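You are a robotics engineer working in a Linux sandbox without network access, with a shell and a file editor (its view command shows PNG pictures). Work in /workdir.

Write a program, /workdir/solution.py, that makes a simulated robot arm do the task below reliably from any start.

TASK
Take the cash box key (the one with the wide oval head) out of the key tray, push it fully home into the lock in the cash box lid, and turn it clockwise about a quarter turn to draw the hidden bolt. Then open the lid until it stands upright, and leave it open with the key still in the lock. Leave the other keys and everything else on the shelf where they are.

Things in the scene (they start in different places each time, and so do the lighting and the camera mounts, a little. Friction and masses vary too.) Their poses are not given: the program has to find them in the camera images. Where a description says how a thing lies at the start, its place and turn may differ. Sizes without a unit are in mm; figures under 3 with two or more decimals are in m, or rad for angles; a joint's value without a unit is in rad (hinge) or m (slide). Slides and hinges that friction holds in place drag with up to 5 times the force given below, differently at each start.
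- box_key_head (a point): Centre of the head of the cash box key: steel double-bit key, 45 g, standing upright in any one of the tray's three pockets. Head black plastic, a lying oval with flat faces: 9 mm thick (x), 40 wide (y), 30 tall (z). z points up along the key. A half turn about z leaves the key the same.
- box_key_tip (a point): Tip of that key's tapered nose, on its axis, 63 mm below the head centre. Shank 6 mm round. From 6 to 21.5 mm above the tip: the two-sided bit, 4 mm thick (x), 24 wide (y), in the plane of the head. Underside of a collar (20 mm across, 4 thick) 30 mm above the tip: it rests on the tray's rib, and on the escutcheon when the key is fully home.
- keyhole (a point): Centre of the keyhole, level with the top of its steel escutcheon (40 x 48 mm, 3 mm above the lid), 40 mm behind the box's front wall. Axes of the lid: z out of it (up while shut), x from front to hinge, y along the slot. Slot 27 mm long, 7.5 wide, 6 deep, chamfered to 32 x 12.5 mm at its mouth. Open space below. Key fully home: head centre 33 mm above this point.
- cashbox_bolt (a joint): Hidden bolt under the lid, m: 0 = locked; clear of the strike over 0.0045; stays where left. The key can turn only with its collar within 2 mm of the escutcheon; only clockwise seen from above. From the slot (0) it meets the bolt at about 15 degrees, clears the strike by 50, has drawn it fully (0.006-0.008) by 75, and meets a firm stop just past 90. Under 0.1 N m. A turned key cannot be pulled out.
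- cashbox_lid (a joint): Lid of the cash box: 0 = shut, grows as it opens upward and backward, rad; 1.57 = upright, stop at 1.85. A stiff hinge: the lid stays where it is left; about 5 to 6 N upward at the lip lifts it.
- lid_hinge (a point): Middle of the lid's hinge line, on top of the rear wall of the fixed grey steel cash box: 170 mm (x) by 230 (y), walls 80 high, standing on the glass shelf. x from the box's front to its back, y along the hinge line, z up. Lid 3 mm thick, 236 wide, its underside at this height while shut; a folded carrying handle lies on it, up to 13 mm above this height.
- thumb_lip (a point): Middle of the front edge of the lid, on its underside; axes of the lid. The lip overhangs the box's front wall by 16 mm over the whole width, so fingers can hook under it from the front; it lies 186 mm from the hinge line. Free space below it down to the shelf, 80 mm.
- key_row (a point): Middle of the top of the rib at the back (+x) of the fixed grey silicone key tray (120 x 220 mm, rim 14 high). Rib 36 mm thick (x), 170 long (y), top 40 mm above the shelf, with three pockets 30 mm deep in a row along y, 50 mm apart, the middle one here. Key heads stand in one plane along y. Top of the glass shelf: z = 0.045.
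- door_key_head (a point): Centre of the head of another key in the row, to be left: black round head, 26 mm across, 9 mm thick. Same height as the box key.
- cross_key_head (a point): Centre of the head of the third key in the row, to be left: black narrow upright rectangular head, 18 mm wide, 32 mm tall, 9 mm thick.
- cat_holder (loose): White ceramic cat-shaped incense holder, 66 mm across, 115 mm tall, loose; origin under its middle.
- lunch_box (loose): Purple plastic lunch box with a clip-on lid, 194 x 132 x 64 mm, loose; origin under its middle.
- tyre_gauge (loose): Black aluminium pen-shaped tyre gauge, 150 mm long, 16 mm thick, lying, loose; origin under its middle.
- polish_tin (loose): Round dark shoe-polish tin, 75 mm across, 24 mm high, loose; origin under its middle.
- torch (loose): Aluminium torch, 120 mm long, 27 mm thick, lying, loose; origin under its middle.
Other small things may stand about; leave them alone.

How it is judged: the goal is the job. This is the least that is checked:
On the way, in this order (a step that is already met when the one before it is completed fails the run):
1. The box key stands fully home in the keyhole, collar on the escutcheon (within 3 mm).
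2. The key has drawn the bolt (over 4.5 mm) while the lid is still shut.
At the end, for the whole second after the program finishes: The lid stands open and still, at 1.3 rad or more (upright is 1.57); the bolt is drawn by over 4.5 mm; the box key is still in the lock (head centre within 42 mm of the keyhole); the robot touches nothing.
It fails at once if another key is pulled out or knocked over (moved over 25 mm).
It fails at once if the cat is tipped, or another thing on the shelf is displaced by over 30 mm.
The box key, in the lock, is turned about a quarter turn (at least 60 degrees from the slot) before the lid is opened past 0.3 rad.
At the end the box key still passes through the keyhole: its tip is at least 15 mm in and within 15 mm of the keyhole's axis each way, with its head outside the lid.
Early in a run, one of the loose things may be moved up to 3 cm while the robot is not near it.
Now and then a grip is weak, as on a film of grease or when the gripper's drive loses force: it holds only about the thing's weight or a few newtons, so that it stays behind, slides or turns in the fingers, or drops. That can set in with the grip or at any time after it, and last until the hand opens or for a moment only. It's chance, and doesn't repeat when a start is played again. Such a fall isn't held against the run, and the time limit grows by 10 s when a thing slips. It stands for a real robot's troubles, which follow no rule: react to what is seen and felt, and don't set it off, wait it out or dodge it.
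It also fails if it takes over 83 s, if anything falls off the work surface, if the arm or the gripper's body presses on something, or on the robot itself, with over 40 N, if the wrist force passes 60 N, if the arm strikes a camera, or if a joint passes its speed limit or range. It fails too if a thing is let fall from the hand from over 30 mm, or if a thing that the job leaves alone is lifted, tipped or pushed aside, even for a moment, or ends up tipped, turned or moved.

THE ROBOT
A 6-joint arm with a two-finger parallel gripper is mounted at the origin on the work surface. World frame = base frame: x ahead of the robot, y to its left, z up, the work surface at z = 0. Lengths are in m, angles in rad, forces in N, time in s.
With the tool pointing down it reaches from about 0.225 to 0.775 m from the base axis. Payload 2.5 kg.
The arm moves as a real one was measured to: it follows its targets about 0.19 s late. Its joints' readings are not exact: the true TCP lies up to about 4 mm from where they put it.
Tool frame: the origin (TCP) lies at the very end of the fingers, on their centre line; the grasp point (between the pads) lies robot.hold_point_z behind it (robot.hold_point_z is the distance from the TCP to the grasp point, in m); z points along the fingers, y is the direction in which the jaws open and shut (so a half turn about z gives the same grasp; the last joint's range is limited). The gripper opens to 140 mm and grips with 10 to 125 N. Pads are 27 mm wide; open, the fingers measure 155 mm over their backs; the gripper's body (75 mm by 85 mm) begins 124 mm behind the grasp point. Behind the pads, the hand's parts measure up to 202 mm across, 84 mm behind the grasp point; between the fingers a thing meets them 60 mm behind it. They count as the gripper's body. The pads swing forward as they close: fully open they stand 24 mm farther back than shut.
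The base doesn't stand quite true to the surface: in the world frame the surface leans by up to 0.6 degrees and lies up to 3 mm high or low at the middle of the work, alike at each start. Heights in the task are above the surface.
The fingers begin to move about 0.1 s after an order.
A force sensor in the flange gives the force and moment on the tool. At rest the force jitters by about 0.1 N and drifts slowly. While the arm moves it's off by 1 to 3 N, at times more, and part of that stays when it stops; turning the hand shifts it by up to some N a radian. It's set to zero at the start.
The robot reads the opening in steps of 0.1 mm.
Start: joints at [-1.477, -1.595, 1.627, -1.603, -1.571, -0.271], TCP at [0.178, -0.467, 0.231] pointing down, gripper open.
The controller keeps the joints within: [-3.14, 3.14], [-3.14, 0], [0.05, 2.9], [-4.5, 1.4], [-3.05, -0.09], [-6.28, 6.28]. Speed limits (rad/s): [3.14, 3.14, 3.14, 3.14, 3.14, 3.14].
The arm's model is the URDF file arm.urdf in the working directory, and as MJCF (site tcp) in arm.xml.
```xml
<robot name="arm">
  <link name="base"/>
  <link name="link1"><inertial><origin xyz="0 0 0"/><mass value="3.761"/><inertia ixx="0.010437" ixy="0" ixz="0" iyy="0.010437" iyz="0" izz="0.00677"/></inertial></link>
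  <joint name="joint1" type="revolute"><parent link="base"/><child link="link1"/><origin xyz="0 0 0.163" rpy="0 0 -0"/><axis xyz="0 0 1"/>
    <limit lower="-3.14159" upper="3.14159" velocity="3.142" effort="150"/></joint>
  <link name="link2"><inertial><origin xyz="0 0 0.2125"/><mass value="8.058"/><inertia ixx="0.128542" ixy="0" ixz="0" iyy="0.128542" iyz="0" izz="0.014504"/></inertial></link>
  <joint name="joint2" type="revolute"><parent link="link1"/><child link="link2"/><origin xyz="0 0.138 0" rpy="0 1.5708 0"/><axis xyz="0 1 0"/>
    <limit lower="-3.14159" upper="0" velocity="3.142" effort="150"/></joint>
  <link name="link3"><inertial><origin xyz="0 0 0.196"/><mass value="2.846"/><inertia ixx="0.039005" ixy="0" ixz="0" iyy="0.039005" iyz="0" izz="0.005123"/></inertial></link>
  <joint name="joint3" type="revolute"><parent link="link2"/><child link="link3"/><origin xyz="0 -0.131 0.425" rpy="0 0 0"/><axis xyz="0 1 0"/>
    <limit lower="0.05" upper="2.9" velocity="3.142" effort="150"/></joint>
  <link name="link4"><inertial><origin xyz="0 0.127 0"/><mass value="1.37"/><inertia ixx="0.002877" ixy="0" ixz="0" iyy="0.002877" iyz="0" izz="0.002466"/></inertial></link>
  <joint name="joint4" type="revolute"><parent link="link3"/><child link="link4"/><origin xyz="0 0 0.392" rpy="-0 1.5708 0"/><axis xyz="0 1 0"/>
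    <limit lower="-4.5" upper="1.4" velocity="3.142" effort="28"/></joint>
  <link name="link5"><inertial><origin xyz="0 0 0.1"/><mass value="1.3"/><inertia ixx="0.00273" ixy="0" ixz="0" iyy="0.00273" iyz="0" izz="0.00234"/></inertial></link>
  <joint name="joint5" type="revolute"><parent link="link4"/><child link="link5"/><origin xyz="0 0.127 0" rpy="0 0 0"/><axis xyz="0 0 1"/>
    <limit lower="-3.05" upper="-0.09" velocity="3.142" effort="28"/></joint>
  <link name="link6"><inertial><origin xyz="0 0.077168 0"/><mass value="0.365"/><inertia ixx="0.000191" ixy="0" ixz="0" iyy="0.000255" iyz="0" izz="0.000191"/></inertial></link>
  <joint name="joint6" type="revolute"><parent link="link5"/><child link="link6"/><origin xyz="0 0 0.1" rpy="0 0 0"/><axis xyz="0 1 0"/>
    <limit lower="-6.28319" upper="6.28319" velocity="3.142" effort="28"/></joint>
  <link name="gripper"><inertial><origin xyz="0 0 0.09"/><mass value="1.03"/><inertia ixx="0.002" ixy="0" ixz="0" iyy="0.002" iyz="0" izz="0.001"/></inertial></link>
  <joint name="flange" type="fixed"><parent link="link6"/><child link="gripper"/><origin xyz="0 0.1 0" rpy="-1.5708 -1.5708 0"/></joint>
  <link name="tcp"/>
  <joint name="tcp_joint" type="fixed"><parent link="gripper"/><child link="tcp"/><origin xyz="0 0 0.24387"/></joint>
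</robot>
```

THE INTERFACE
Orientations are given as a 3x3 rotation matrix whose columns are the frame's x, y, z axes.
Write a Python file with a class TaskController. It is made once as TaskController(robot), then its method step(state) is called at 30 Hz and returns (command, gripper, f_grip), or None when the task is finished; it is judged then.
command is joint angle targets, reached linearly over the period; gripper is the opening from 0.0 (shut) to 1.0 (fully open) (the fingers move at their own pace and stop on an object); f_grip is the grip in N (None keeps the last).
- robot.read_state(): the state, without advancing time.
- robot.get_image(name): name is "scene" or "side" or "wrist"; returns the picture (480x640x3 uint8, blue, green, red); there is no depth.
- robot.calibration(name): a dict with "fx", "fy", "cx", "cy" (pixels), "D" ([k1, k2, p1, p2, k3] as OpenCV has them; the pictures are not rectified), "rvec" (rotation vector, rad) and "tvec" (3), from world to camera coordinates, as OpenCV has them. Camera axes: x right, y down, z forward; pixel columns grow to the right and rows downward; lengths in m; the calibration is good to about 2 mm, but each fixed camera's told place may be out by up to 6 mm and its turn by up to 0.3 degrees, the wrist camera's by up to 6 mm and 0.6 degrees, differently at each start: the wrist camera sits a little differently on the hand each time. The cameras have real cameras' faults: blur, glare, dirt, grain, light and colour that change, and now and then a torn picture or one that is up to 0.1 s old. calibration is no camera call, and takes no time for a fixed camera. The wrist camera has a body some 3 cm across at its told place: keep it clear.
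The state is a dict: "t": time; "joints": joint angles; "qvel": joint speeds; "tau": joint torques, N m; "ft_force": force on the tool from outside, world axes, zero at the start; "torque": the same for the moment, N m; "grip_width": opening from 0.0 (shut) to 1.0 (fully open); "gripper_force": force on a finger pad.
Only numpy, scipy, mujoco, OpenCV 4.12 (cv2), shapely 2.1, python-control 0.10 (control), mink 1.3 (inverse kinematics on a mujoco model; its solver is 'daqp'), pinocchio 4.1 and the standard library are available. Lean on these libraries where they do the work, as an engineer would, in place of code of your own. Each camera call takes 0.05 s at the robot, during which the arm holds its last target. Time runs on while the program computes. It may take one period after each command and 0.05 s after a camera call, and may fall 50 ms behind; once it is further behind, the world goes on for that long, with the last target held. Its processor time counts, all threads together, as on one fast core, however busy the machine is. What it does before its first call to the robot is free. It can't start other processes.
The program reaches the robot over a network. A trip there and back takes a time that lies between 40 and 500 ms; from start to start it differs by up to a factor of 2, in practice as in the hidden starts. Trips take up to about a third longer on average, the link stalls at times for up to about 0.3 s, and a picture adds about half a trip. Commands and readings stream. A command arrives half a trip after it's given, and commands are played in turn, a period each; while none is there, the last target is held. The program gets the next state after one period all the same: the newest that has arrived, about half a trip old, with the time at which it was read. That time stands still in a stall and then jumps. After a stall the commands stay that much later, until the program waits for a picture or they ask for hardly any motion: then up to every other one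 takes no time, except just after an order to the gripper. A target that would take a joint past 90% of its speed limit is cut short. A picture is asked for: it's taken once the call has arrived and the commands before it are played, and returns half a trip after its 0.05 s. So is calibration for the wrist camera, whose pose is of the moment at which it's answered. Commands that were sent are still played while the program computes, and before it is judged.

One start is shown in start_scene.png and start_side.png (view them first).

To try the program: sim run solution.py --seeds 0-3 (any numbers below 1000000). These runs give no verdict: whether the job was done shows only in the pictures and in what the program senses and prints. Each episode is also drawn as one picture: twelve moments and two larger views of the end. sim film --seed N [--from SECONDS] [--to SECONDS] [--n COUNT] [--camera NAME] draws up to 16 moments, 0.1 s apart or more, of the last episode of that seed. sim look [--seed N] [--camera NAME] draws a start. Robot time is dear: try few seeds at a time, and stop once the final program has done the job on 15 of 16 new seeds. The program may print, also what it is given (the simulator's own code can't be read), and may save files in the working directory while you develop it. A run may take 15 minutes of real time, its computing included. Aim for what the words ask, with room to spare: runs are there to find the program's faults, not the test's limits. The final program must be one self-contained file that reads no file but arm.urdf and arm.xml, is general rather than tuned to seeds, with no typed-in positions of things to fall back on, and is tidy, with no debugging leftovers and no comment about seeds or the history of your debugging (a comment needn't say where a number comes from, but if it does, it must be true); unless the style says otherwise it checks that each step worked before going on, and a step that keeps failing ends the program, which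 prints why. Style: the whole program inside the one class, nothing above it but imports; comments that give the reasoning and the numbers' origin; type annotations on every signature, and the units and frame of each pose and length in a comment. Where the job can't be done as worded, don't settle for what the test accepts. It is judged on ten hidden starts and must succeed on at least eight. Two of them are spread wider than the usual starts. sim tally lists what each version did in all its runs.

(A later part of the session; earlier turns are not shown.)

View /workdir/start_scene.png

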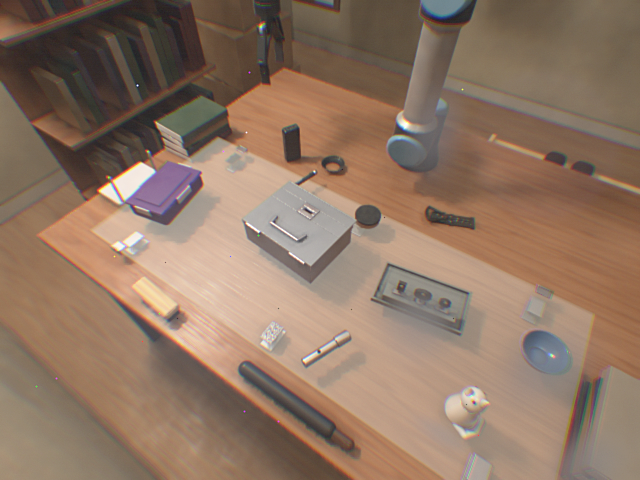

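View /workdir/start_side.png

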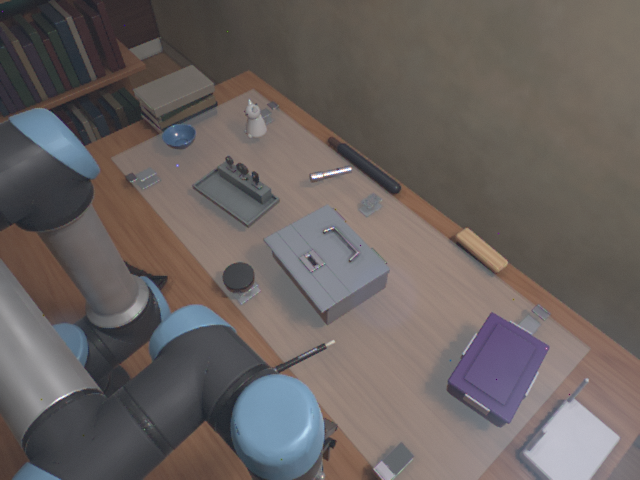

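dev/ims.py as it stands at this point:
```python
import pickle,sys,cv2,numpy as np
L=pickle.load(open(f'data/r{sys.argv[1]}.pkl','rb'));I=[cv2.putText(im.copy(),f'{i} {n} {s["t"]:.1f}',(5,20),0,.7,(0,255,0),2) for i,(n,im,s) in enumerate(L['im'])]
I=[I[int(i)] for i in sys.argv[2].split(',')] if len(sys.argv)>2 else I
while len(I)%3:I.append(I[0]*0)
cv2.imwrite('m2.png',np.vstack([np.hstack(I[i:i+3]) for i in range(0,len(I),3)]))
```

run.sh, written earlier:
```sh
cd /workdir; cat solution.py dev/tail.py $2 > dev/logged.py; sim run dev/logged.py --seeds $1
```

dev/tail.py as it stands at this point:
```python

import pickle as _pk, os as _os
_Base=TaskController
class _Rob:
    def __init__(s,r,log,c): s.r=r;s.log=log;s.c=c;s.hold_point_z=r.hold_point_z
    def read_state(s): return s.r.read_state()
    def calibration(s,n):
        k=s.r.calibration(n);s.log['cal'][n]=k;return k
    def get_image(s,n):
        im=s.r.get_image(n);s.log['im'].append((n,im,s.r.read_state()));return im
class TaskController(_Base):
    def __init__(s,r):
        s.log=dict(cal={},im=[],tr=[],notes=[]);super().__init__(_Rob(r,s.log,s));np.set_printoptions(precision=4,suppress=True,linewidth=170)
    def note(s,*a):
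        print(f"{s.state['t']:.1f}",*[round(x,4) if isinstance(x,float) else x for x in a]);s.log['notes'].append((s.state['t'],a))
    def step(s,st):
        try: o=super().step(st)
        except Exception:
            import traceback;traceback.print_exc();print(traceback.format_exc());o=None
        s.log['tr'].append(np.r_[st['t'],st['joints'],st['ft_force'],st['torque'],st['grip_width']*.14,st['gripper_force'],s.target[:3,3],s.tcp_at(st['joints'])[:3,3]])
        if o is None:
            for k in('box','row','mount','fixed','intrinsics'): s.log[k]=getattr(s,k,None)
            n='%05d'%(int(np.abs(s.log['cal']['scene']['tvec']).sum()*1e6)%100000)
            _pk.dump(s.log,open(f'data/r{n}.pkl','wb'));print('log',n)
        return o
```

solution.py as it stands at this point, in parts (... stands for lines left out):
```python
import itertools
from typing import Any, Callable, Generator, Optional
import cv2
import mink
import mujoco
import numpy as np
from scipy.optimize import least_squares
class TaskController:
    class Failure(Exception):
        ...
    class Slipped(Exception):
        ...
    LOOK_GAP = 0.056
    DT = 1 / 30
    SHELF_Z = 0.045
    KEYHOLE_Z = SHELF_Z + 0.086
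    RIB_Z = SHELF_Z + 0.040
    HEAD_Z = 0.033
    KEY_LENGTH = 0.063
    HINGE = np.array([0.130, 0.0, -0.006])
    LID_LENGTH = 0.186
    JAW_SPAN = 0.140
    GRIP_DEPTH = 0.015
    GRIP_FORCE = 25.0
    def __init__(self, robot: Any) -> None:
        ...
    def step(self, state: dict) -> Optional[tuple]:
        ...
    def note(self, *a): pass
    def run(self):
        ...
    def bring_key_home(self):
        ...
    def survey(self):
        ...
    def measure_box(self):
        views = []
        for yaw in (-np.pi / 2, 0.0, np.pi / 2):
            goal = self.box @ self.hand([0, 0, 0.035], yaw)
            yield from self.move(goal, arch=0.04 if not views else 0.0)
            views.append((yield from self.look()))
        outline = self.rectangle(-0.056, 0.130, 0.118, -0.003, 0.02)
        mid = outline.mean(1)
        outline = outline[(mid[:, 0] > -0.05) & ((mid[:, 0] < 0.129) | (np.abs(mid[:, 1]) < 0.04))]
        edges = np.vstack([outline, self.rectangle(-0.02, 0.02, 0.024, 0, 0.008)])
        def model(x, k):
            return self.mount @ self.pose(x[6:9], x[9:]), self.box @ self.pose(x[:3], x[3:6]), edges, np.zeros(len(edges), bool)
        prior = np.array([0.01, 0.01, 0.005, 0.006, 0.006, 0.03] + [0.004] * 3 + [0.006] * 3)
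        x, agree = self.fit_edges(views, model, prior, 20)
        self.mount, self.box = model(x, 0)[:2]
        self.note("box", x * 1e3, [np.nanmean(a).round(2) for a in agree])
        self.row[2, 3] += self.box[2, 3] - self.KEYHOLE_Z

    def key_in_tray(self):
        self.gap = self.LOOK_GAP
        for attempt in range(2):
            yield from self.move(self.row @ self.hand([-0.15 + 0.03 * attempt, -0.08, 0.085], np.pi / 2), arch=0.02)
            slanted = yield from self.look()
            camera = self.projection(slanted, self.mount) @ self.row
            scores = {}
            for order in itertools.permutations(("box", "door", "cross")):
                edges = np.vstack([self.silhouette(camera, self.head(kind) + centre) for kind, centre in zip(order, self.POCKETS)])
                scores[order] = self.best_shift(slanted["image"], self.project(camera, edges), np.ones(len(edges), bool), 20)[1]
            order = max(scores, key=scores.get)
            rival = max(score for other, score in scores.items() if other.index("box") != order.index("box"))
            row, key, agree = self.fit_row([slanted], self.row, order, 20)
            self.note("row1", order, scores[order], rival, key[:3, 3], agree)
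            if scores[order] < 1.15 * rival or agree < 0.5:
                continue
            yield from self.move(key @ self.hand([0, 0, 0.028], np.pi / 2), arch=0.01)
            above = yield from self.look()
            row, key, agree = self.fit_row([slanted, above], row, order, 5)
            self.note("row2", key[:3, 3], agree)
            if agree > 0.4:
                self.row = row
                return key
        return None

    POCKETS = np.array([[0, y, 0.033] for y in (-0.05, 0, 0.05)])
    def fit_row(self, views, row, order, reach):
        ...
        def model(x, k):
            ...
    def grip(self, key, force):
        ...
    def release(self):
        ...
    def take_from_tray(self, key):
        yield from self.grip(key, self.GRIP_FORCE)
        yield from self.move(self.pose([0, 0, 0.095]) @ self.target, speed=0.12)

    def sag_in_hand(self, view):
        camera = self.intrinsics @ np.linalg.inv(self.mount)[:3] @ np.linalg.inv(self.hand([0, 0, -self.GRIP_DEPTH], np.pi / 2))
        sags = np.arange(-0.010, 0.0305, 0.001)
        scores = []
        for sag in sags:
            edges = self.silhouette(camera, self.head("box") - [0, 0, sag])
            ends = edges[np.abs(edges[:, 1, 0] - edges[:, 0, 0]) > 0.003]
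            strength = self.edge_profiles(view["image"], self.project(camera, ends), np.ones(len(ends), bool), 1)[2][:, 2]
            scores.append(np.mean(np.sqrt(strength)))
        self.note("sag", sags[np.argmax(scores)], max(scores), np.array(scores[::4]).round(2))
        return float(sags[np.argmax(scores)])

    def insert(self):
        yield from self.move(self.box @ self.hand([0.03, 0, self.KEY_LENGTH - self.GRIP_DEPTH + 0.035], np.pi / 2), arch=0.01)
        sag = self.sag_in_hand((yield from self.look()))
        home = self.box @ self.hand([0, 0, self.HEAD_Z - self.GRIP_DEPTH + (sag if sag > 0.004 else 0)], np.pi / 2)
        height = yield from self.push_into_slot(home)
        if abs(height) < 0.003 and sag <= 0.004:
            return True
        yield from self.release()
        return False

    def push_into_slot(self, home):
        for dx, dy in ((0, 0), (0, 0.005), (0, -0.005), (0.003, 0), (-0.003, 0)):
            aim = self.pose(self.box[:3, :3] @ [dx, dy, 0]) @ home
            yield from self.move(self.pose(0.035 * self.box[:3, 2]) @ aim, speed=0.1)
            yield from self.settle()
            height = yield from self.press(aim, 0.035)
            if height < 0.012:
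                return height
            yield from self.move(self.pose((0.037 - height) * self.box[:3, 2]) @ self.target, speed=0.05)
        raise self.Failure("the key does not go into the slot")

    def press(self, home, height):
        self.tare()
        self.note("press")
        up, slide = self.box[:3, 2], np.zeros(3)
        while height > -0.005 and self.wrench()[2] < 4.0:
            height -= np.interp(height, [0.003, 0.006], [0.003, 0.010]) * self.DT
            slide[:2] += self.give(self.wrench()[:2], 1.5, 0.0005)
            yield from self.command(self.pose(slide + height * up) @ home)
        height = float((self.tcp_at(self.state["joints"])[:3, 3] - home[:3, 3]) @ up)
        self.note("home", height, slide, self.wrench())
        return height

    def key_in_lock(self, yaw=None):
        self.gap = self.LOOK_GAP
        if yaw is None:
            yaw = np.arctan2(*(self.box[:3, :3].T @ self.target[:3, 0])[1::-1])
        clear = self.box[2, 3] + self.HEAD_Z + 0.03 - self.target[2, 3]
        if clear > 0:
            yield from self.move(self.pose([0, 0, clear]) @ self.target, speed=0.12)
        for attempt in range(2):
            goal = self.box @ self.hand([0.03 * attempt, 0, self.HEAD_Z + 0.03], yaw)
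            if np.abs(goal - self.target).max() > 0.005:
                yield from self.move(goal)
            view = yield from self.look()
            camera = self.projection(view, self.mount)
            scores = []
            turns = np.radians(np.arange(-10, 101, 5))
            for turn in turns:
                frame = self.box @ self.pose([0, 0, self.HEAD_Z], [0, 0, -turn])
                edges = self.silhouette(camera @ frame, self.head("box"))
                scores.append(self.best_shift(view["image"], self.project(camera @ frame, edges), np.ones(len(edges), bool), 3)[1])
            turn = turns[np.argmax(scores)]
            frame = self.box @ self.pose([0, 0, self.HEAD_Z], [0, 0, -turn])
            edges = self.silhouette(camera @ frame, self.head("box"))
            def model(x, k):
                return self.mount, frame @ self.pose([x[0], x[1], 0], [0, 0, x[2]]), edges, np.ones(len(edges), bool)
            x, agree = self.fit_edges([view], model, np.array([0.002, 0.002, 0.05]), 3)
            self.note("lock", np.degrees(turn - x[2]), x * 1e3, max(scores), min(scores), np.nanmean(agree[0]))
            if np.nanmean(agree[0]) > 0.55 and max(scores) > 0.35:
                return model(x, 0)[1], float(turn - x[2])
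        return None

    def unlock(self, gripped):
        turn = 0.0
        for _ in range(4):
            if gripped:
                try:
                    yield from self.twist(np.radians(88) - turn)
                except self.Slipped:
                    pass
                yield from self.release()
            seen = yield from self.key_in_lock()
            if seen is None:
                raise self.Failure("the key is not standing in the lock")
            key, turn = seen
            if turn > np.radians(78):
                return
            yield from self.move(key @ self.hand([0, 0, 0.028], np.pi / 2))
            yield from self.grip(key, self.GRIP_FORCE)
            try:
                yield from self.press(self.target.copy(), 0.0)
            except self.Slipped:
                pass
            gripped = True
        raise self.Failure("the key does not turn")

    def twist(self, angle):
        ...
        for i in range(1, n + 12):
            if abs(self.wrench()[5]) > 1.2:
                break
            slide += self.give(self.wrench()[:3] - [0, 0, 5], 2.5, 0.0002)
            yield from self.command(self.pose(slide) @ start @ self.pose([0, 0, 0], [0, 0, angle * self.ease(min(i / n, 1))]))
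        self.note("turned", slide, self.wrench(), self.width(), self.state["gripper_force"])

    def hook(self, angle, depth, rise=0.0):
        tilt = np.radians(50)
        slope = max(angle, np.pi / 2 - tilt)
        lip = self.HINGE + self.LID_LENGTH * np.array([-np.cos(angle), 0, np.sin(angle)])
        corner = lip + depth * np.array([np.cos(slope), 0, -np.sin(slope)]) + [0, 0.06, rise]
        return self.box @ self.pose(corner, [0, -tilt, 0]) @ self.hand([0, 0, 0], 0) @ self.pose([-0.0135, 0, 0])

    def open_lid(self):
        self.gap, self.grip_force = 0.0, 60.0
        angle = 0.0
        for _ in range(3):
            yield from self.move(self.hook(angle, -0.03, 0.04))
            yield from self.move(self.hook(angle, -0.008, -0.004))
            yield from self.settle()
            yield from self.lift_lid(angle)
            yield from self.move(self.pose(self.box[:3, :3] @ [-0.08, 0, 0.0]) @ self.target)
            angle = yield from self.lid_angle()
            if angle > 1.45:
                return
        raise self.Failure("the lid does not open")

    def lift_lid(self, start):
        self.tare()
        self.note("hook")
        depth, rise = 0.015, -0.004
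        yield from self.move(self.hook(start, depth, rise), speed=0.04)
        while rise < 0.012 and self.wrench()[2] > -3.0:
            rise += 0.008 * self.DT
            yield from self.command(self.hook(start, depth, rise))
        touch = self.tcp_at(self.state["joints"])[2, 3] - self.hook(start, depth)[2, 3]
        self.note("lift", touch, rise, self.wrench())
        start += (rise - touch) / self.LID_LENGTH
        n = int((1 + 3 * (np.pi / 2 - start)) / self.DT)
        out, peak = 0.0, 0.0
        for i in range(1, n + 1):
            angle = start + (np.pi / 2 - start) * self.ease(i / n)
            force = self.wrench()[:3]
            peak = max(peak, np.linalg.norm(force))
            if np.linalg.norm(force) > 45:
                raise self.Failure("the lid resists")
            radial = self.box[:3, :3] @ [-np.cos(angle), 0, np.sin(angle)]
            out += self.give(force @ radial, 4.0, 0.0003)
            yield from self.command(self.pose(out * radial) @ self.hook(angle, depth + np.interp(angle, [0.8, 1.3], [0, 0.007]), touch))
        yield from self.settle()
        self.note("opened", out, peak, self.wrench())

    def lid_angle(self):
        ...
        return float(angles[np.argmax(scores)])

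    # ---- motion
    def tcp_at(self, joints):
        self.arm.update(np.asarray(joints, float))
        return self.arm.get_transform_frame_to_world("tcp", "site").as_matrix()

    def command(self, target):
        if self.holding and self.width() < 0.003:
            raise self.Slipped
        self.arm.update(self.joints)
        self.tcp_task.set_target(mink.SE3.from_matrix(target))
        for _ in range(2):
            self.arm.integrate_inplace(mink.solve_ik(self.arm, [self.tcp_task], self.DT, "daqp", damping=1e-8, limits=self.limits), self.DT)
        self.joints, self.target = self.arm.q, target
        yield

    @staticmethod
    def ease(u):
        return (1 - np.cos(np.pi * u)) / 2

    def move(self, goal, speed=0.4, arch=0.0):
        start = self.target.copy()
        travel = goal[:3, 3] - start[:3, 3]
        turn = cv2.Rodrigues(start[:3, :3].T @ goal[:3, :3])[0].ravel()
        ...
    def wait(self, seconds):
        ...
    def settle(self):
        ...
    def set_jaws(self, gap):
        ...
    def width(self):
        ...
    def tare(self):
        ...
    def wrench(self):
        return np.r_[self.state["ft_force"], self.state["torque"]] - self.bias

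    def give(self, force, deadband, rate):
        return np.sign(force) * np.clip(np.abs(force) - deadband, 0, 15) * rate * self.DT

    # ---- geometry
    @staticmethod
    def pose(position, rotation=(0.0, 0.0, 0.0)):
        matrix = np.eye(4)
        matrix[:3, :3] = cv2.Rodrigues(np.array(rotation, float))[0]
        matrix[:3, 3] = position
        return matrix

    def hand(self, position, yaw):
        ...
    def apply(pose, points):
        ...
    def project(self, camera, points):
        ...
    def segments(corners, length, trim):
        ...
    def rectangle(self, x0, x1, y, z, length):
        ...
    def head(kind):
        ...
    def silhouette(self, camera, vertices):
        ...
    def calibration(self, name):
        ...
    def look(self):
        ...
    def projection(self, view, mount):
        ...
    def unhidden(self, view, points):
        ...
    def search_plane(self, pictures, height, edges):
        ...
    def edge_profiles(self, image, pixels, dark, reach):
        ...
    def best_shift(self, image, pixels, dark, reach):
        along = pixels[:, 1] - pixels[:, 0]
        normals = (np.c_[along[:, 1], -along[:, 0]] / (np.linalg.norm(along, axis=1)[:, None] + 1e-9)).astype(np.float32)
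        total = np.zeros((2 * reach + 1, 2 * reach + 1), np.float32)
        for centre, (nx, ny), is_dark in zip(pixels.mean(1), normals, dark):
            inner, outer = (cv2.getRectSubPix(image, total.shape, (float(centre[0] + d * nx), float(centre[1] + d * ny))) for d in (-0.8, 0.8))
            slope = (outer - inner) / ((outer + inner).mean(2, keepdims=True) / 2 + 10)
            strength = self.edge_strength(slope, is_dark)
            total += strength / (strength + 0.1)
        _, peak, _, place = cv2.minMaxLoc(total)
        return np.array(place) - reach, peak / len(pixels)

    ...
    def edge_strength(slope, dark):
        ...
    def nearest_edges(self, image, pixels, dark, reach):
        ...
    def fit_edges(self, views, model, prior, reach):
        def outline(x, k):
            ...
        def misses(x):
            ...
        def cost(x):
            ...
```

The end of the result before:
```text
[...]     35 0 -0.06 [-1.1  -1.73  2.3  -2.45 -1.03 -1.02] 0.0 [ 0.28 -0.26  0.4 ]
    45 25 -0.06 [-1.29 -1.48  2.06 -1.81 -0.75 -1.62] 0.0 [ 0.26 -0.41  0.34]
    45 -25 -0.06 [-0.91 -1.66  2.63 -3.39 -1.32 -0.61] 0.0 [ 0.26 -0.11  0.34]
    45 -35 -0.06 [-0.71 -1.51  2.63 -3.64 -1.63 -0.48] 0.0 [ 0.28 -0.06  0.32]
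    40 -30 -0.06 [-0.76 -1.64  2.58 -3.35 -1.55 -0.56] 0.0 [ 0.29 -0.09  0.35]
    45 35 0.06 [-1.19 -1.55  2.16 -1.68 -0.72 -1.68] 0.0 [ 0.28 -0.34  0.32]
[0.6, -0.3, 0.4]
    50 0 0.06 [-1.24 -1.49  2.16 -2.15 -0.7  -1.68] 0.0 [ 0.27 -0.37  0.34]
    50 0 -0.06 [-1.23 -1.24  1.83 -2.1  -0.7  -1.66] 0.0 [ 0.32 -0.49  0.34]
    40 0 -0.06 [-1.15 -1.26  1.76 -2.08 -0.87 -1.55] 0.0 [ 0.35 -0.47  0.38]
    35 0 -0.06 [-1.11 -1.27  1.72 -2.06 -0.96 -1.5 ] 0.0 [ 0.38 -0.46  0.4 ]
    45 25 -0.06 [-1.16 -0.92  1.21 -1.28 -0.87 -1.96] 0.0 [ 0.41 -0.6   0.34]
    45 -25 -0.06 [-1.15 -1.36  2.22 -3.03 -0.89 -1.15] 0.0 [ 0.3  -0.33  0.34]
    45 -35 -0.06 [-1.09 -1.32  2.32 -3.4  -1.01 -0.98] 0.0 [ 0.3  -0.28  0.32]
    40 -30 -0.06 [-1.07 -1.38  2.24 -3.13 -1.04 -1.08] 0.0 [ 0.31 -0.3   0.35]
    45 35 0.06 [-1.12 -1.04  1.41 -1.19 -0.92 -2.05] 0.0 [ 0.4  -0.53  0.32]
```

```bash
cd /workdir; python - <<'E'
s=open('solution.py').read()
a=s.index('    def hook(');b=s.index('    def lift_lid')
s=s[:a]+'''    def hook(self, angle, depth, rise=0.0):
        tilt = np.radians(45)
        slope = max(angle, np.pi / 2 - tilt)
        lip = self.HINGE + self.LID_LENGTH * np.array([-np.cos(angle), 0, np.sin(angle)])
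        corner = lip + depth * np.array([np.cos(slope), 0, -np.sin(slope)]) + [0, -0.06, rise]
        return (self.box @ self.pose(corner, [0, -tilt, 0]) @ self.hand([0, 0, 0], 0)
                @ self.pose([0, 0, 0], [self.swing, 0, 0]) @ self.pose([-0.0135, -0.0075, 0]))

    def open_lid(self):
        self.gap, self.grip_force = 0.0, 60.0
        for self.swing in np.radians([0, 10, 20, 28, 35]):
            q = self.joints_for(self.hook(0, -0.008, -0.004))
            if q[2] < 2.25:
                break
        self.note("swing", np.degrees(self.swing), q)
        angle = 0.0
        for _ in range(3):
            yield from self.move(self.hook(angle, -0.02, 0.04))
            yield from self.move(self.hook(angle, -0.008, -0.004))
            yield from self.settle()
            yield from self.lift_lid(angle)
            yield from self.move(self.pose(self.box[:3, :3] @ [-0.08, 0, 0.0]) @ self.target)
            angle = yield from self.lid_angle()
            if angle > 1.45:
                return
        raise self.Failure("the lid does not open")

'''+s[b:]
s=s.replace("depth, rise = 0.015, -0.004","depth, rise = 0.017, -0.004").replace("[0, 0.007]), touch","[0, 0.005]), touch")
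a=s.index('    def command(');b=s.index('    @staticmethod\n    def ease')
s=s[:a]+'''    def solve(self, target, seed):
        self.arm.update(seed)
        self.tcp_task.set_target(mink.SE3.from_matrix(target))
        for _ in range(2):
            self.arm.integrate_inplace(mink.solve_ik(self.arm, [self.tcp_task], self.DT, "daqp", damping=1e-8, limits=self.limits), self.DT)
        return self.arm.q

    def joints_for(self, goal):
        joints = self.joints
        for u in np.linspace(0.125, 1, 8):
            joints = self.solve(self.between(self.target, goal, u), joints)
        return joints

    def between(self, start, goal, u):
        turn = cv2.Rodrigues(start[:3, :3].T @ goal[:3, :3])[0].ravel()
        return self.pose(u * (goal[:3, 3] - start[:3, 3])) @ start @ self.pose([0, 0, 0], u * turn)

    def command(self, target):
        if self.holding and self.width() < 0.003:
            raise self.Slipped
        self.joints, self.target = self.solve(target, self.joints), target
        yield

'''+s[b:]
s=s.replace("peak / len(pixels)\n","peak / max(len(pixels), 1)\n")
s=s.replace("(sag if sag > 0.004 else 0)","max(sag - 0.001, 0)").replace("if abs(height) < 0.003 and sag <= 0.004","if abs(height) < 0.004 and sag < 0.008")
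open('solution.py','w').write(s)
E
sed -i 's/traceback.print_exc();//' dev/tail.py
bash dev/run.sh 12-17 | grep -v -e rowx -e ' hook' -e ' press' -e drawn
```

```text
seed 12: ran (41.97 s, 0.56 s of it while the program computed)
  peaks (forces smoothed over 0.04 s; joint_speed as a share of its limit): {'wrist_N': 13.28, 'joint_speed': 0.85}
  printed:
    0.0 survey 0.5249 0.5481 [ 0.513 -0.105  0.131] [0.5799 0.2284 0.085 ]
    7.9 box [-0.6705 -6.4444  1.2021  5.0317  0.7172  0.4103 -0.2577  0.1534  0.8223 -0.3411  5.1442  1.2087] [np.float64(1.0), np.float64(1.0), np.float64(1.0)]
    9.9 row1 ('cross', 'box', 'door') 0.7869 0.4914 [0.5813 0.2209 0.1186] 1.0
    11.7 row2 [0.5791 0.2211 0.1226] 0.75
    13.7 closed 0.008 26.8197 [-0.1463 -0.0686  0.9552 -0.0052 -0.0791  0.0003]
    17.2 sag 0.002 0.5847701 [0.14 0.19 0.3  0.58 0.28 0.14 0.   0.18 0.34 0.29 0.17]
    23.2 home 0.0002 [0. 0. 0.] [-1.5084 -0.0283  4.6593  0.1401  0.2364  0.0075]
    26.1 turned [-0.0012  0.      0.0011] [-5.0526  0.5453  6.1627  0.3676  1.2215  0.0284] 0.0065 62.7746
    28.2 lock 88.3673 [ 0.2876 -0.5507 28.4957] 0.8049 0.2052 1.0
    28.2 swing 35.0 [-1.3752 -1.7391  2.3138 -1.6278 -0.7258 -1.6958]
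    32.8 lift 0.0044 0.008 [ 0.2166 -0.7625 -3.2643 -0.4467  0.6857 -0.013 ]
    39.1 opened 0.0004 10.7829 [-6.0683  2.3787  5.0667  1.2605 -0.0151  1.5231]
    40.6 lid 1.56 [0.17 0.18 0.56 0.47 0.49 0.32 0.11 0.   0.   0.   0.   0.   0.   0.   0.   0.  ] 0.6616
    Done at 40.6 s: key turned in the lock, lid upright.
    log 60676
seed 13: ran (44.63 s, 0.52 s of it while the program computed)
  peaks (forces smoothed over 0.04 s; joint_speed as a share of its limit): {'wrist_N': 18.91, 'joint_speed': 0.81}
  printed:
    0.0 survey 0.686 0.7257 [ 0.567 -0.018  0.131] [0.5319 0.3334 0.085 ]
    8.9 box [ 0.1037 -4.2546  0.8532  0.2917 -0.3884  6.9392 -3.2117 -1.1162  0.3086 -1.8669 -1.166   0.5777] [np.float64(0.97), np.float64(1.0), np.float64(1.0)]
    11.3 row1 ('door', 'cross', 'box') 0.7843 0.4543 [0.5329 0.3785 0.1196] 1.0
    13.3 row2 [0.5303 0.3781 0.1241] 0.8929
    15.5 closed 0.008 26.7123 [ 0.4801  0.6804  1.1404 -0.0076 -0.0726  0.0106]
    19.4 sag 0.002 0.6373536 [0.06 0.11 0.29 0.64 0.37 0.23 0.17 0.01 0.   0.03 0.01]
    25.3 home 0.001 [0. 0. 0.] [-1.194   0.7112  4.6582  0.0558  0.3022 -0.0115]
    28.2 turned [-0.0011  0.      0.0019] [-6.0249 -0.0041  4.7121  0.2433  1.197  -0.0758] 0.0065 61.9842
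    30.4 lock 90.0666 [ 0.733  -0.4003 -1.1621] 0.8373 0.2129 1.0
    30.4 swing 35.0 [-1.1211 -1.7757  2.4102 -1.9345 -0.6443 -1.3844]
    34.7 lift 0.0042 0.0075 [-0.7579  0.3027 -3.8263 -0.5087  0.6801 -0.0442]
    41.7 opened 0.0007 12.4048 [-6.1237  2.3692  4.6188  1.1528 -0.056   1.3345]
    43.3 lid 1.56 [0.16 0.19 0.53 0.39 0.42 0.25 0.17 0.   0.   0.   0.   0.   0.   0.   0.   0.  ] 0.6796
    Done at 43.3 s: key turned in the lock, lid upright.
    log 39136
seed 14: ran (42.04 s, 0.5 s of it while the program computed)
  peaks (forces smoothed over 0.04 s; joint_speed as a share of its limit): {'wrist_N': 17.11, 'joint_speed': 0.62}
  printed:
    0.0 survey 0.5834 0.5887 [ 0.513 -0.21   0.131] [0.5864 0.3046 0.085 ]
    7.8 box [-3.2484  0.3333 -0.6884  2.0729 -1.0686  0.9128 -1.3969 -4.2761 -1.4122 -4.0651  2.1076  0.8326] [np.float64(1.0), np.float64(1.0), np.float64(1.0)]
    10.2 row1 ('door', 'box', 'cross') 0.7164 0.438 [0.5892 0.2977 0.1177] 1.0
    12.0 row2 [0.5869 0.2965 0.1222] 0.7857
    14.0 closed 0.008 26.5138 [ 0.0683 -0.1601  0.9529  0.0216 -0.0171  0.0019]
    18.2 sag 0.001 0.520914 [0.2  0.15 0.33 0.45 0.12 0.16 0.1  0.08 0.14 0.2  0.08]
    23.9 home 0.0016 [0. 0. 0.] [-0.82    0.0274  4.0739  0.1277  0.1799  0.0096]
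    26.8 turned [-0.0011  0.      0.0016] [-3.9689 -1.4723  4.6257 -0.2197  1.3914  0.0127] 0.0065 62.0461
    28.9 lock 88.3588 [ 0.3178 -0.8554 28.6436] 0.6794 0.2602 0.9643
    28.9 swing 10.0 [-1.3483 -1.6001  2.1701 -1.9392 -0.789  -1.6788]
    33.1 lift 0.004 0.0069 [ 0.0697  0.3052 -4.1317 -0.3763  0.5899 -0.0737]
    39.2 opened 0.0003 11.5926 [-6.6422 -2.4168  3.8223 -0.0431  0.2071  0.0825]
    40.7 lid 1.56 [0.33 0.44 0.66 0.54 0.49 0.27 0.08 0.   0.   0.   0.   0.   0.   0.   0.   0.  ] 0.7402
    Done at 40.7 s: key turned in the lock, lid upright.
    log 68570
seed 15: ran (43.52 s, 0.54 s of it while the program computed)
  peaks (forces smoothed over 0.04 s; joint_speed as a share of its limit): {'wrist_N': 15.09, 'joint_speed': 0.75}
  printed:
    0.0 survey 0.6655 0.6639 [ 0.561 -0.162  0.131] [0.6569 0.273  0.085 ]
    8.5 box [-1.5267 -2.1976  0.9486  0.4841  0.6575 10.4109  5.242  -2.2763  0.1114 -1.3956  2.4315  0.1431] [np.float64(1.0), np.float64(0.92), np.float64(1.0)]
    10.9 row1 ('door', 'box', 'cross') 0.7041 0.4107 [0.6574 0.2658 0.1185] 1.0
    12.8 row2 [0.6556 0.2654 0.122 ] 0.8214
    14.8 closed 0.008 26.7488 [ 0.553   0.2291  0.754  -0.0136 -0.05   -0.0081]
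    18.7 sag 0.002 0.53918105 [0.15 0.19 0.33 0.54 0.27 0.09 0.11 0.19 0.19 0.19 0.12]
    25.0 home -0.0006 [0. 0. 0.] [-0.6548  0.5074  4.0781  0.1605  0.3039  0.0012]
    27.9 turned [-0.0011  0.0004  0.0013] [-2.7213  2.7024  4.4361  0.2354  1.2378 -0.0634] 0.0065 62.4034
    30.0 lock 89.4362 [-0.5441 -0.1791  9.8399] 0.6843 0.2287 0.8929
    30.0 swing 35.0 [-1.2997 -1.605   2.2371 -1.8366 -0.6693 -1.504 ]
    34.1 lift 0.0026 0.0056 [-0.0421 -1.1974 -3.6679 -0.3707  0.6403 -0.0437]
    40.6 opened 0.0003 11.6207 [-6.0999  0.1407  4.0943  0.8423 -0.1341  0.9507]
    42.1 lid 1.56 [0.16 0.21 0.6  0.47 0.44 0.35 0.23 0.01 0.   0.   0.   0.   0.   0.   0.   0.  ] 0.7336
    Done at 42.1 s: key turned in the lock, lid upright.
    log 31028
seed 16: ran (41.2 s, 0.52 s of it while the program computed)
  peaks (forces smoothed over 0.04 s; joint_speed as a share of its limit): {'wrist_N': 15.75, 'joint_speed': 0.78}
  printed:
    0.0 survey 0.5356 0.6637 [ 0.531 -0.153  0.131] [0.6599 0.153  0.085 ]
    7.8 box [ -7.2507  -2.1703   0.379    3.5886   0.5222 -15.4212   0.9913  -3.9308  -0.635    2.2981  -0.4657  -0.8208] [np.float64(0.97), np.float64(0.95), np.float64(0.91)]
    9.9 row1 ('cross', 'box', 'door') 0.6942 0.4418 [0.6535 0.1422 0.1177] 1.0
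    11.6 row2 [0.6516 0.1427 0.1217] 0.8571
    13.6 closed 0.008 26.7753 [ 0.2786  0.0237  1.0277 -0.0113 -0.0746  0.0037]
    17.0 sag 0.003 0.5254634 [0.14 0.16 0.26 0.52 0.34 0.   0.   0.03 0.3  0.36 0.19]
    23.1 home -0.0004 [0. 0. 0.] [-1.7168  0.7082  4.6836  0.2055  0.3893 -0.012 ]
    26.0 turned [-0.0013  0.      0.0013] [-3.669  -2.5585  5.0699  0.255   1.9362 -0.0738] 0.0065 62.613
    28.1 lock 89.058 [ 0.1529 -0.4415 16.441 ] 0.8189 0.2594 1.0
    28.1 swing 28.0 [-1.3416 -1.6537  2.2328 -1.7605 -0.7388 -1.6345]
    32.2 lift 0.0041 0.0067 [ 0.6101 -0.7555 -4.261  -0.5373  0.7743 -0.0744]
    38.5 opened 0.0007 11.641 [-6.1609  0.8546  4.0125  0.8454  0.0889  1.0001]
    39.9 lid 1.56 [0.35 0.39 0.56 0.42 0.39 0.2  0.13 0.   0.   0.   0.   0.   0.   0.   0.   0.  ] 0.646
    Done at 39.9 s: key turned in the lock, lid upright.
    log 64237
seed 17: ran (44.88 s, 0.48 s of it while the program computed)
  peaks (forces smoothed over 0.04 s; joint_speed as a share of its limit): {'wrist_N': 15.43, 'joint_speed': 0.75}
  printed:
    0.0 survey 0.5039 0.6465 [ 0.546 -0.144  0.131] [0.5286 0.2781 0.085 ]
    8.8 box [ -4.8989  -2.8678   1.3871  -0.5198  -0.3899 -11.3583   1.281    0.7011   1.0668  -5.0011  -2.1923  -1.1912] [np.float64(0.88), np.float64(1.0), np.float64(1.0)]
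    11.3 row1 ('box', 'door', 'cross') 0.703 0.4222 [0.533  0.2211 0.1217] 0.9524
    13.2 row2 [0.532  0.2217 0.1233] 0.75
    15.4 closed 0.008 26.7183 [ 0.2581  0.4063  1.1438 -0.0302 -0.0825  0.0104]
    19.1 sag 0.005 0.58445376 [0.13 0.12 0.18 0.48 0.57 0.3  0.21 0.09 0.06 0.07 0.17]
    26.2 home -0.0028 [ 0.     -0.0001  0.    ] [-1.1744  0.3986  5.3449  0.2132  0.3882 -0.0099]
    29.1 turned [-0.0005  0.      0.0012] [-3.1634  1.9956  7.1644 -0.0618  0.9978  0.111 ] 0.0064 62.5543
    31.3 lock 90.9344 [  0.9668   0.7043 -16.3089] 0.8228 0.2359 1.0
    31.3 swing 28.0 [-1.2917 -1.6437  2.2338 -1.8236 -0.7229 -1.5701]
    35.5 lift 0.0032 0.0067 [-0.181  -0.3149 -3.1113 -0.396   0.6177 -0.0603]
    41.9 opened 0.001 12.2792 [-6.5123  2.4114  4.7332  1.0924  0.0774  1.2494]
    43.5 lid 1.56 [0.26 0.49 0.62 0.4  0.41 0.24 0.13 0.   0.   0.   0.   0.   0.   0.   0.   0.  ] 0.6806
    Done at 43.5 s: key turned in the lock, lid upright.
    log 35128
6 run
```

```bash
cd /workdir; python - <<'E'
s=open('solution.py').read()
a=s.index('    def insert(');b=s.index('    def key_in_lock')
s=s[:a]+'''    def insert(self):
        offsets = [(0, 0), (0, 0.005), (0, -0.005), (0.003, 0), (-0.003, 0)]
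        sag = None
        for _ in range(5):
            yield from self.move(self.box @ self.hand([0.03, 0, self.KEY_LENGTH - self.GRIP_DEPTH + 0.035], np.pi / 2), arch=0.01)
            before, sag = sag, self.sag_in_hand((yield from self.look()))
            if before is not None and sag < before + 0.005:
                offsets.pop(0)
            home = self.box @ self.hand([*offsets[0], self.HEAD_Z - self.GRIP_DEPTH], np.pi / 2)
            height = yield from self.lower_into_slot(home, sag)
            if height < max(sag, 0) + 0.012:
                if abs(height - sag) < 0.005 and abs(height) < 0.006:
                    return True
                yield from self.release()
                return False
            yield from self.move(self.pose([0, 0, 0.015]) @ self.target, speed=0.05)
        raise self.Failure("the key does not go into the slot")

    def lower_into_slot(self, home, sag):
        start = 0.035 + max(sag, 0)
        yield from self.move(self.pose(0.065 * self.box[:3, 2]) @ home)
        yield from self.move(self.pose(start * self.box[:3, 2]) @ home, speed=0.1)
        yield from self.settle()
        return (yield from self.press(home, start, sag))

    def press(self, home, height, expected):
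        self.tare()
        up, slide, reached = self.box[:3, 2], np.zeros(3), height
        while height > -0.009 and self.wrench()[2] < 4.0:
            if reached - height < 0.004:
                height -= (0.003 if height < 0.003 or abs(height - expected) < 0.003 else 0.009) * self.DT
            slide[:2] += self.give(self.wrench()[:2], 1.5, 0.0005)
            yield from self.command(self.pose(slide + height * up) @ home)
            reached = float((self.tcp_at(self.state["joints"])[:3, 3] - home[:3, 3]) @ up)
        self.note("home", reached, slide, self.wrench())
        return reached

'''+s[b:]
s=s.replace('''    def key_in_lock(self, yaw=None):
        self.gap = self.LOOK_GAP
        if yaw is None:
            yaw = np.arctan2(*(self.box[:3, :3].T @ self.target[:3, 0])[1::-1])
''','''    def key_in_lock(self):
        self.gap = self.LOOK_GAP
''').replace("self.HEAD_Z + 0.03], yaw)\n            if np.abs(goal - self.target).max() > 0.005","self.HEAD_Z + 0.03], 0)\n            if attempt or np.abs(goal - self.target).max() > 0.1")
s=s.replace("self.press(self.target.copy(), 0.0)","self.press(self.target.copy(), 0.0, 0.0)")
s=s.replace("prior, 20)","prior, 26)").replace("bool), 20)[1]","bool), 26)[1]").replace("order, 20)","order, 26)").replace("[0, 0, 0.095]","[0, 0, 0.105]")
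s=s.replace("return float(sags[np.argmax(scores)])","return float(sags[np.argmax(scores)]) - 0.001")
open('solution.py','w').write(s)
E
cat > dev/inj1.py <<'E'

_L=TaskController
class TaskController(_L):
    "stays behind once, then hangs 15 mm low, then first twist loses the key halfway"
    n=0;tw=0
    def take_from_tray(s,key):
        s.n+=1
        if s.n==1:
            yield from s.grip(key,25.)
            s.gap=.012
            yield from s.move(s.pose([0,0,.035])@s.target,speed=.12)
            yield from s.wait(.2);s.gap=0
            yield from s.move(s.pose([0,0,.07])@s.target,speed=.12)
        else: yield from super().take_from_tray(key@s.pose([0,0,.015]))
    def twist(s,a):
        s.tw+=1
        yield from super().twist(a*.4 if s.tw==1 else a)
E
cat > dev/inj2.py <<'E'

_L=TaskController
class TaskController(_L):
    "let go in transit"
    def insert(s):
        g=super().insert()
        for i in range(22): yield next(g)
        s.gap=.02
        for i in range(8): yield next(g)
        s.gap=0
        try: yield from g
        except s.Slipped:
            s.holding=False;s.gap=.056
            yield from s.look();s.robot.get_image('scene');s.robot.get_image('side');raise
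E
bash dev/run.sh 18 dev/inj1.py | grep -v -e rowx -e ' hook' ;bash dev/run.sh 19 dev/inj2.py | grep -v -e rowx -e ' hook'
```

```text
seed 18: ran (65.67 s, 0.75 s of it while the program computed)
  peaks (forces smoothed over 0.04 s; joint_speed as a share of its limit): {'wrist_N': 21.19, 'joint_speed': 0.82}
  printed:
    0.0 survey 0.5678 0.7044 [ 0.546 -0.153  0.131] [0.5083 0.1631 0.085 ]
    7.8 box [ -4.8688  -8.4889   2.0482   3.2372   2.2749 -13.2049  -0.861   -4.5503   0.3202   0.0088   0.3488  -0.2325] [np.float64(1.0), np.float64(1.0), np.float64(1.0)]
    10.1 row1 ('door', 'box', 'cross') 0.5612 0.3665 [0.5035 0.1518 0.1187] 1.0
    11.9 row2 [0.5017 0.1527 0.1222] 0.9286
    13.9 closed 0.008 26.8565 [-0.3069  0.0321  1.1194 -0.0291 -0.0493  0.0026]
    The key slipped from the fingers at 14.8 s.
    16.5 row1 ('door', 'box', 'cross') 0.6432 0.3864 [0.5045 0.1513 0.1186] 1.0
    18.3 row2 [0.5026 0.1521 0.1221] 0.8214
    20.1 closed 0.0074 27.1087 [-1.284   0.2971  1.8292  0.0699  0.4308 -0.0046]
    23.6 sag 0.019 0.45004123 [0.08 0.06 0.06 0.07 0.05 0.1  0.18 0.45 0.29 0.04 0.11]
    30.5 home 0.0148 [0. 0. 0.] [-0.6642  0.6019  5.6877  0.1825  0.2679 -0.005 ]
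    33.9 lock 0.6984 [  1.038    1.2544 -12.1895] 0.4721 0.0992 0.8571
    37.0 closed 0.008 26.8907 [ 0.2573  0.2247  1.2109 -0.0259 -0.0557 -0.0175]
    37.4 home 0.0 [0. 0. 0.] [-1.0751  1.0718  4.5819  0.2095  0.4013 -0.0034]
    39.2 turned [-0.0007  0.     -0.0004] [-5.466   1.8665  5.9511  0.7435  1.7658  0.0512] 0.0065 63.6386
    42.2 lock 29.4945 [ 0.2975 -0.1328  8.8229] 0.5254 0.1097 0.9286
    45.2 closed 0.0089 2.3219 [-0.5635  0.4834  0.368   0.0829  0.0932 -0.0145]
    48.2 home -0.008 [0. 0. 0.] [ 0.2434 -0.9746 -0.4157 -0.0263 -0.0563  0.0243]
    50.5 turned [ 0.      0.     -0.0004] [-0.8557  0.4264  3.2648  0.1296 -0.0369 -0.0356] 0.0071 63.9487
    52.6 lock 88.6477 [ 0.6098  3.5036 23.6025] 0.5096 0.1671 0.9643
    52.6 swing 35.0 [-1.343  -1.6336  2.2423 -1.7479 -0.6907 -1.5839]
    56.8 lift 0.0031 0.0061 [ 0.1743 -0.3081 -3.3354 -0.4161  0.6324 -0.0248]
    62.9 opened 0.0 9.0438 [-4.259   2.2401  3.5374  0.9403 -0.1979  1.0754]
    64.3 lid 1.56 [0.13 0.17 0.38 0.36 0.29 0.24 0.13 0.05 0.   0.   0.   0.   0.   0.   0.   0.  ] 0.5248
    Done at 64.3 s: key turned in the lock, lid upright.
    log 33046
seed 18 drawn, picture: /workdir/pics/film_24_18.png
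1 run
seed 19: ran (20.03 s, 0.54 s of it while the program computed)
  peaks (forces smoothed over 0.04 s; joint_speed as a share of its limit): {'wrist_N': 2.19, 'joint_speed': 0.62}
  printed:
    0.0 survey 0.6022 0.7122 [ 0.528 -0.189  0.131] [0.574 0.243 0.085]
    7.8 box [ -2.0416  -2.4232  -1.07     3.0381   0.1332 -21.5598   2.5937  -1.7163  -1.0876  -1.707    2.4452  -0.7289] [np.float64(0.97), np.float64(1.0), np.float64(0.91)]
    10.2 row1 ('box', 'cross', 'door') 0.5709 0.3922 [0.5721 0.1815 0.1201] 1.0
    12.1 row2 [0.572  0.1816 0.12  ] 0.8571
    14.2 closed 0.008 26.6059 [-0.0445 -0.0416  1.1795 -0.0002 -0.0635  0.0009]
    18.1 sag -0.01 0.2855392 [0.29 0.07 0.03 0.03 0.01 0.   0.   0.08 0.04 0.   0.14]
    The key slipped from the fingers at 18.2 s.
    Stopped at 17.8 s: the box key is not in the tray
    log 36412
seed 19 drawn, picture: /workdir/pics/film_25_19.png
1 run
```

```bash
cd /workdir; python dev/ims.py 36412 7,8,9; sim film --seed 19 --from 16.2 --to 18 --n 12 --camera scene
```

View /workdir/pics/film_25_19.png

```text
picture: /workdir/pics/part_2_19.png
```

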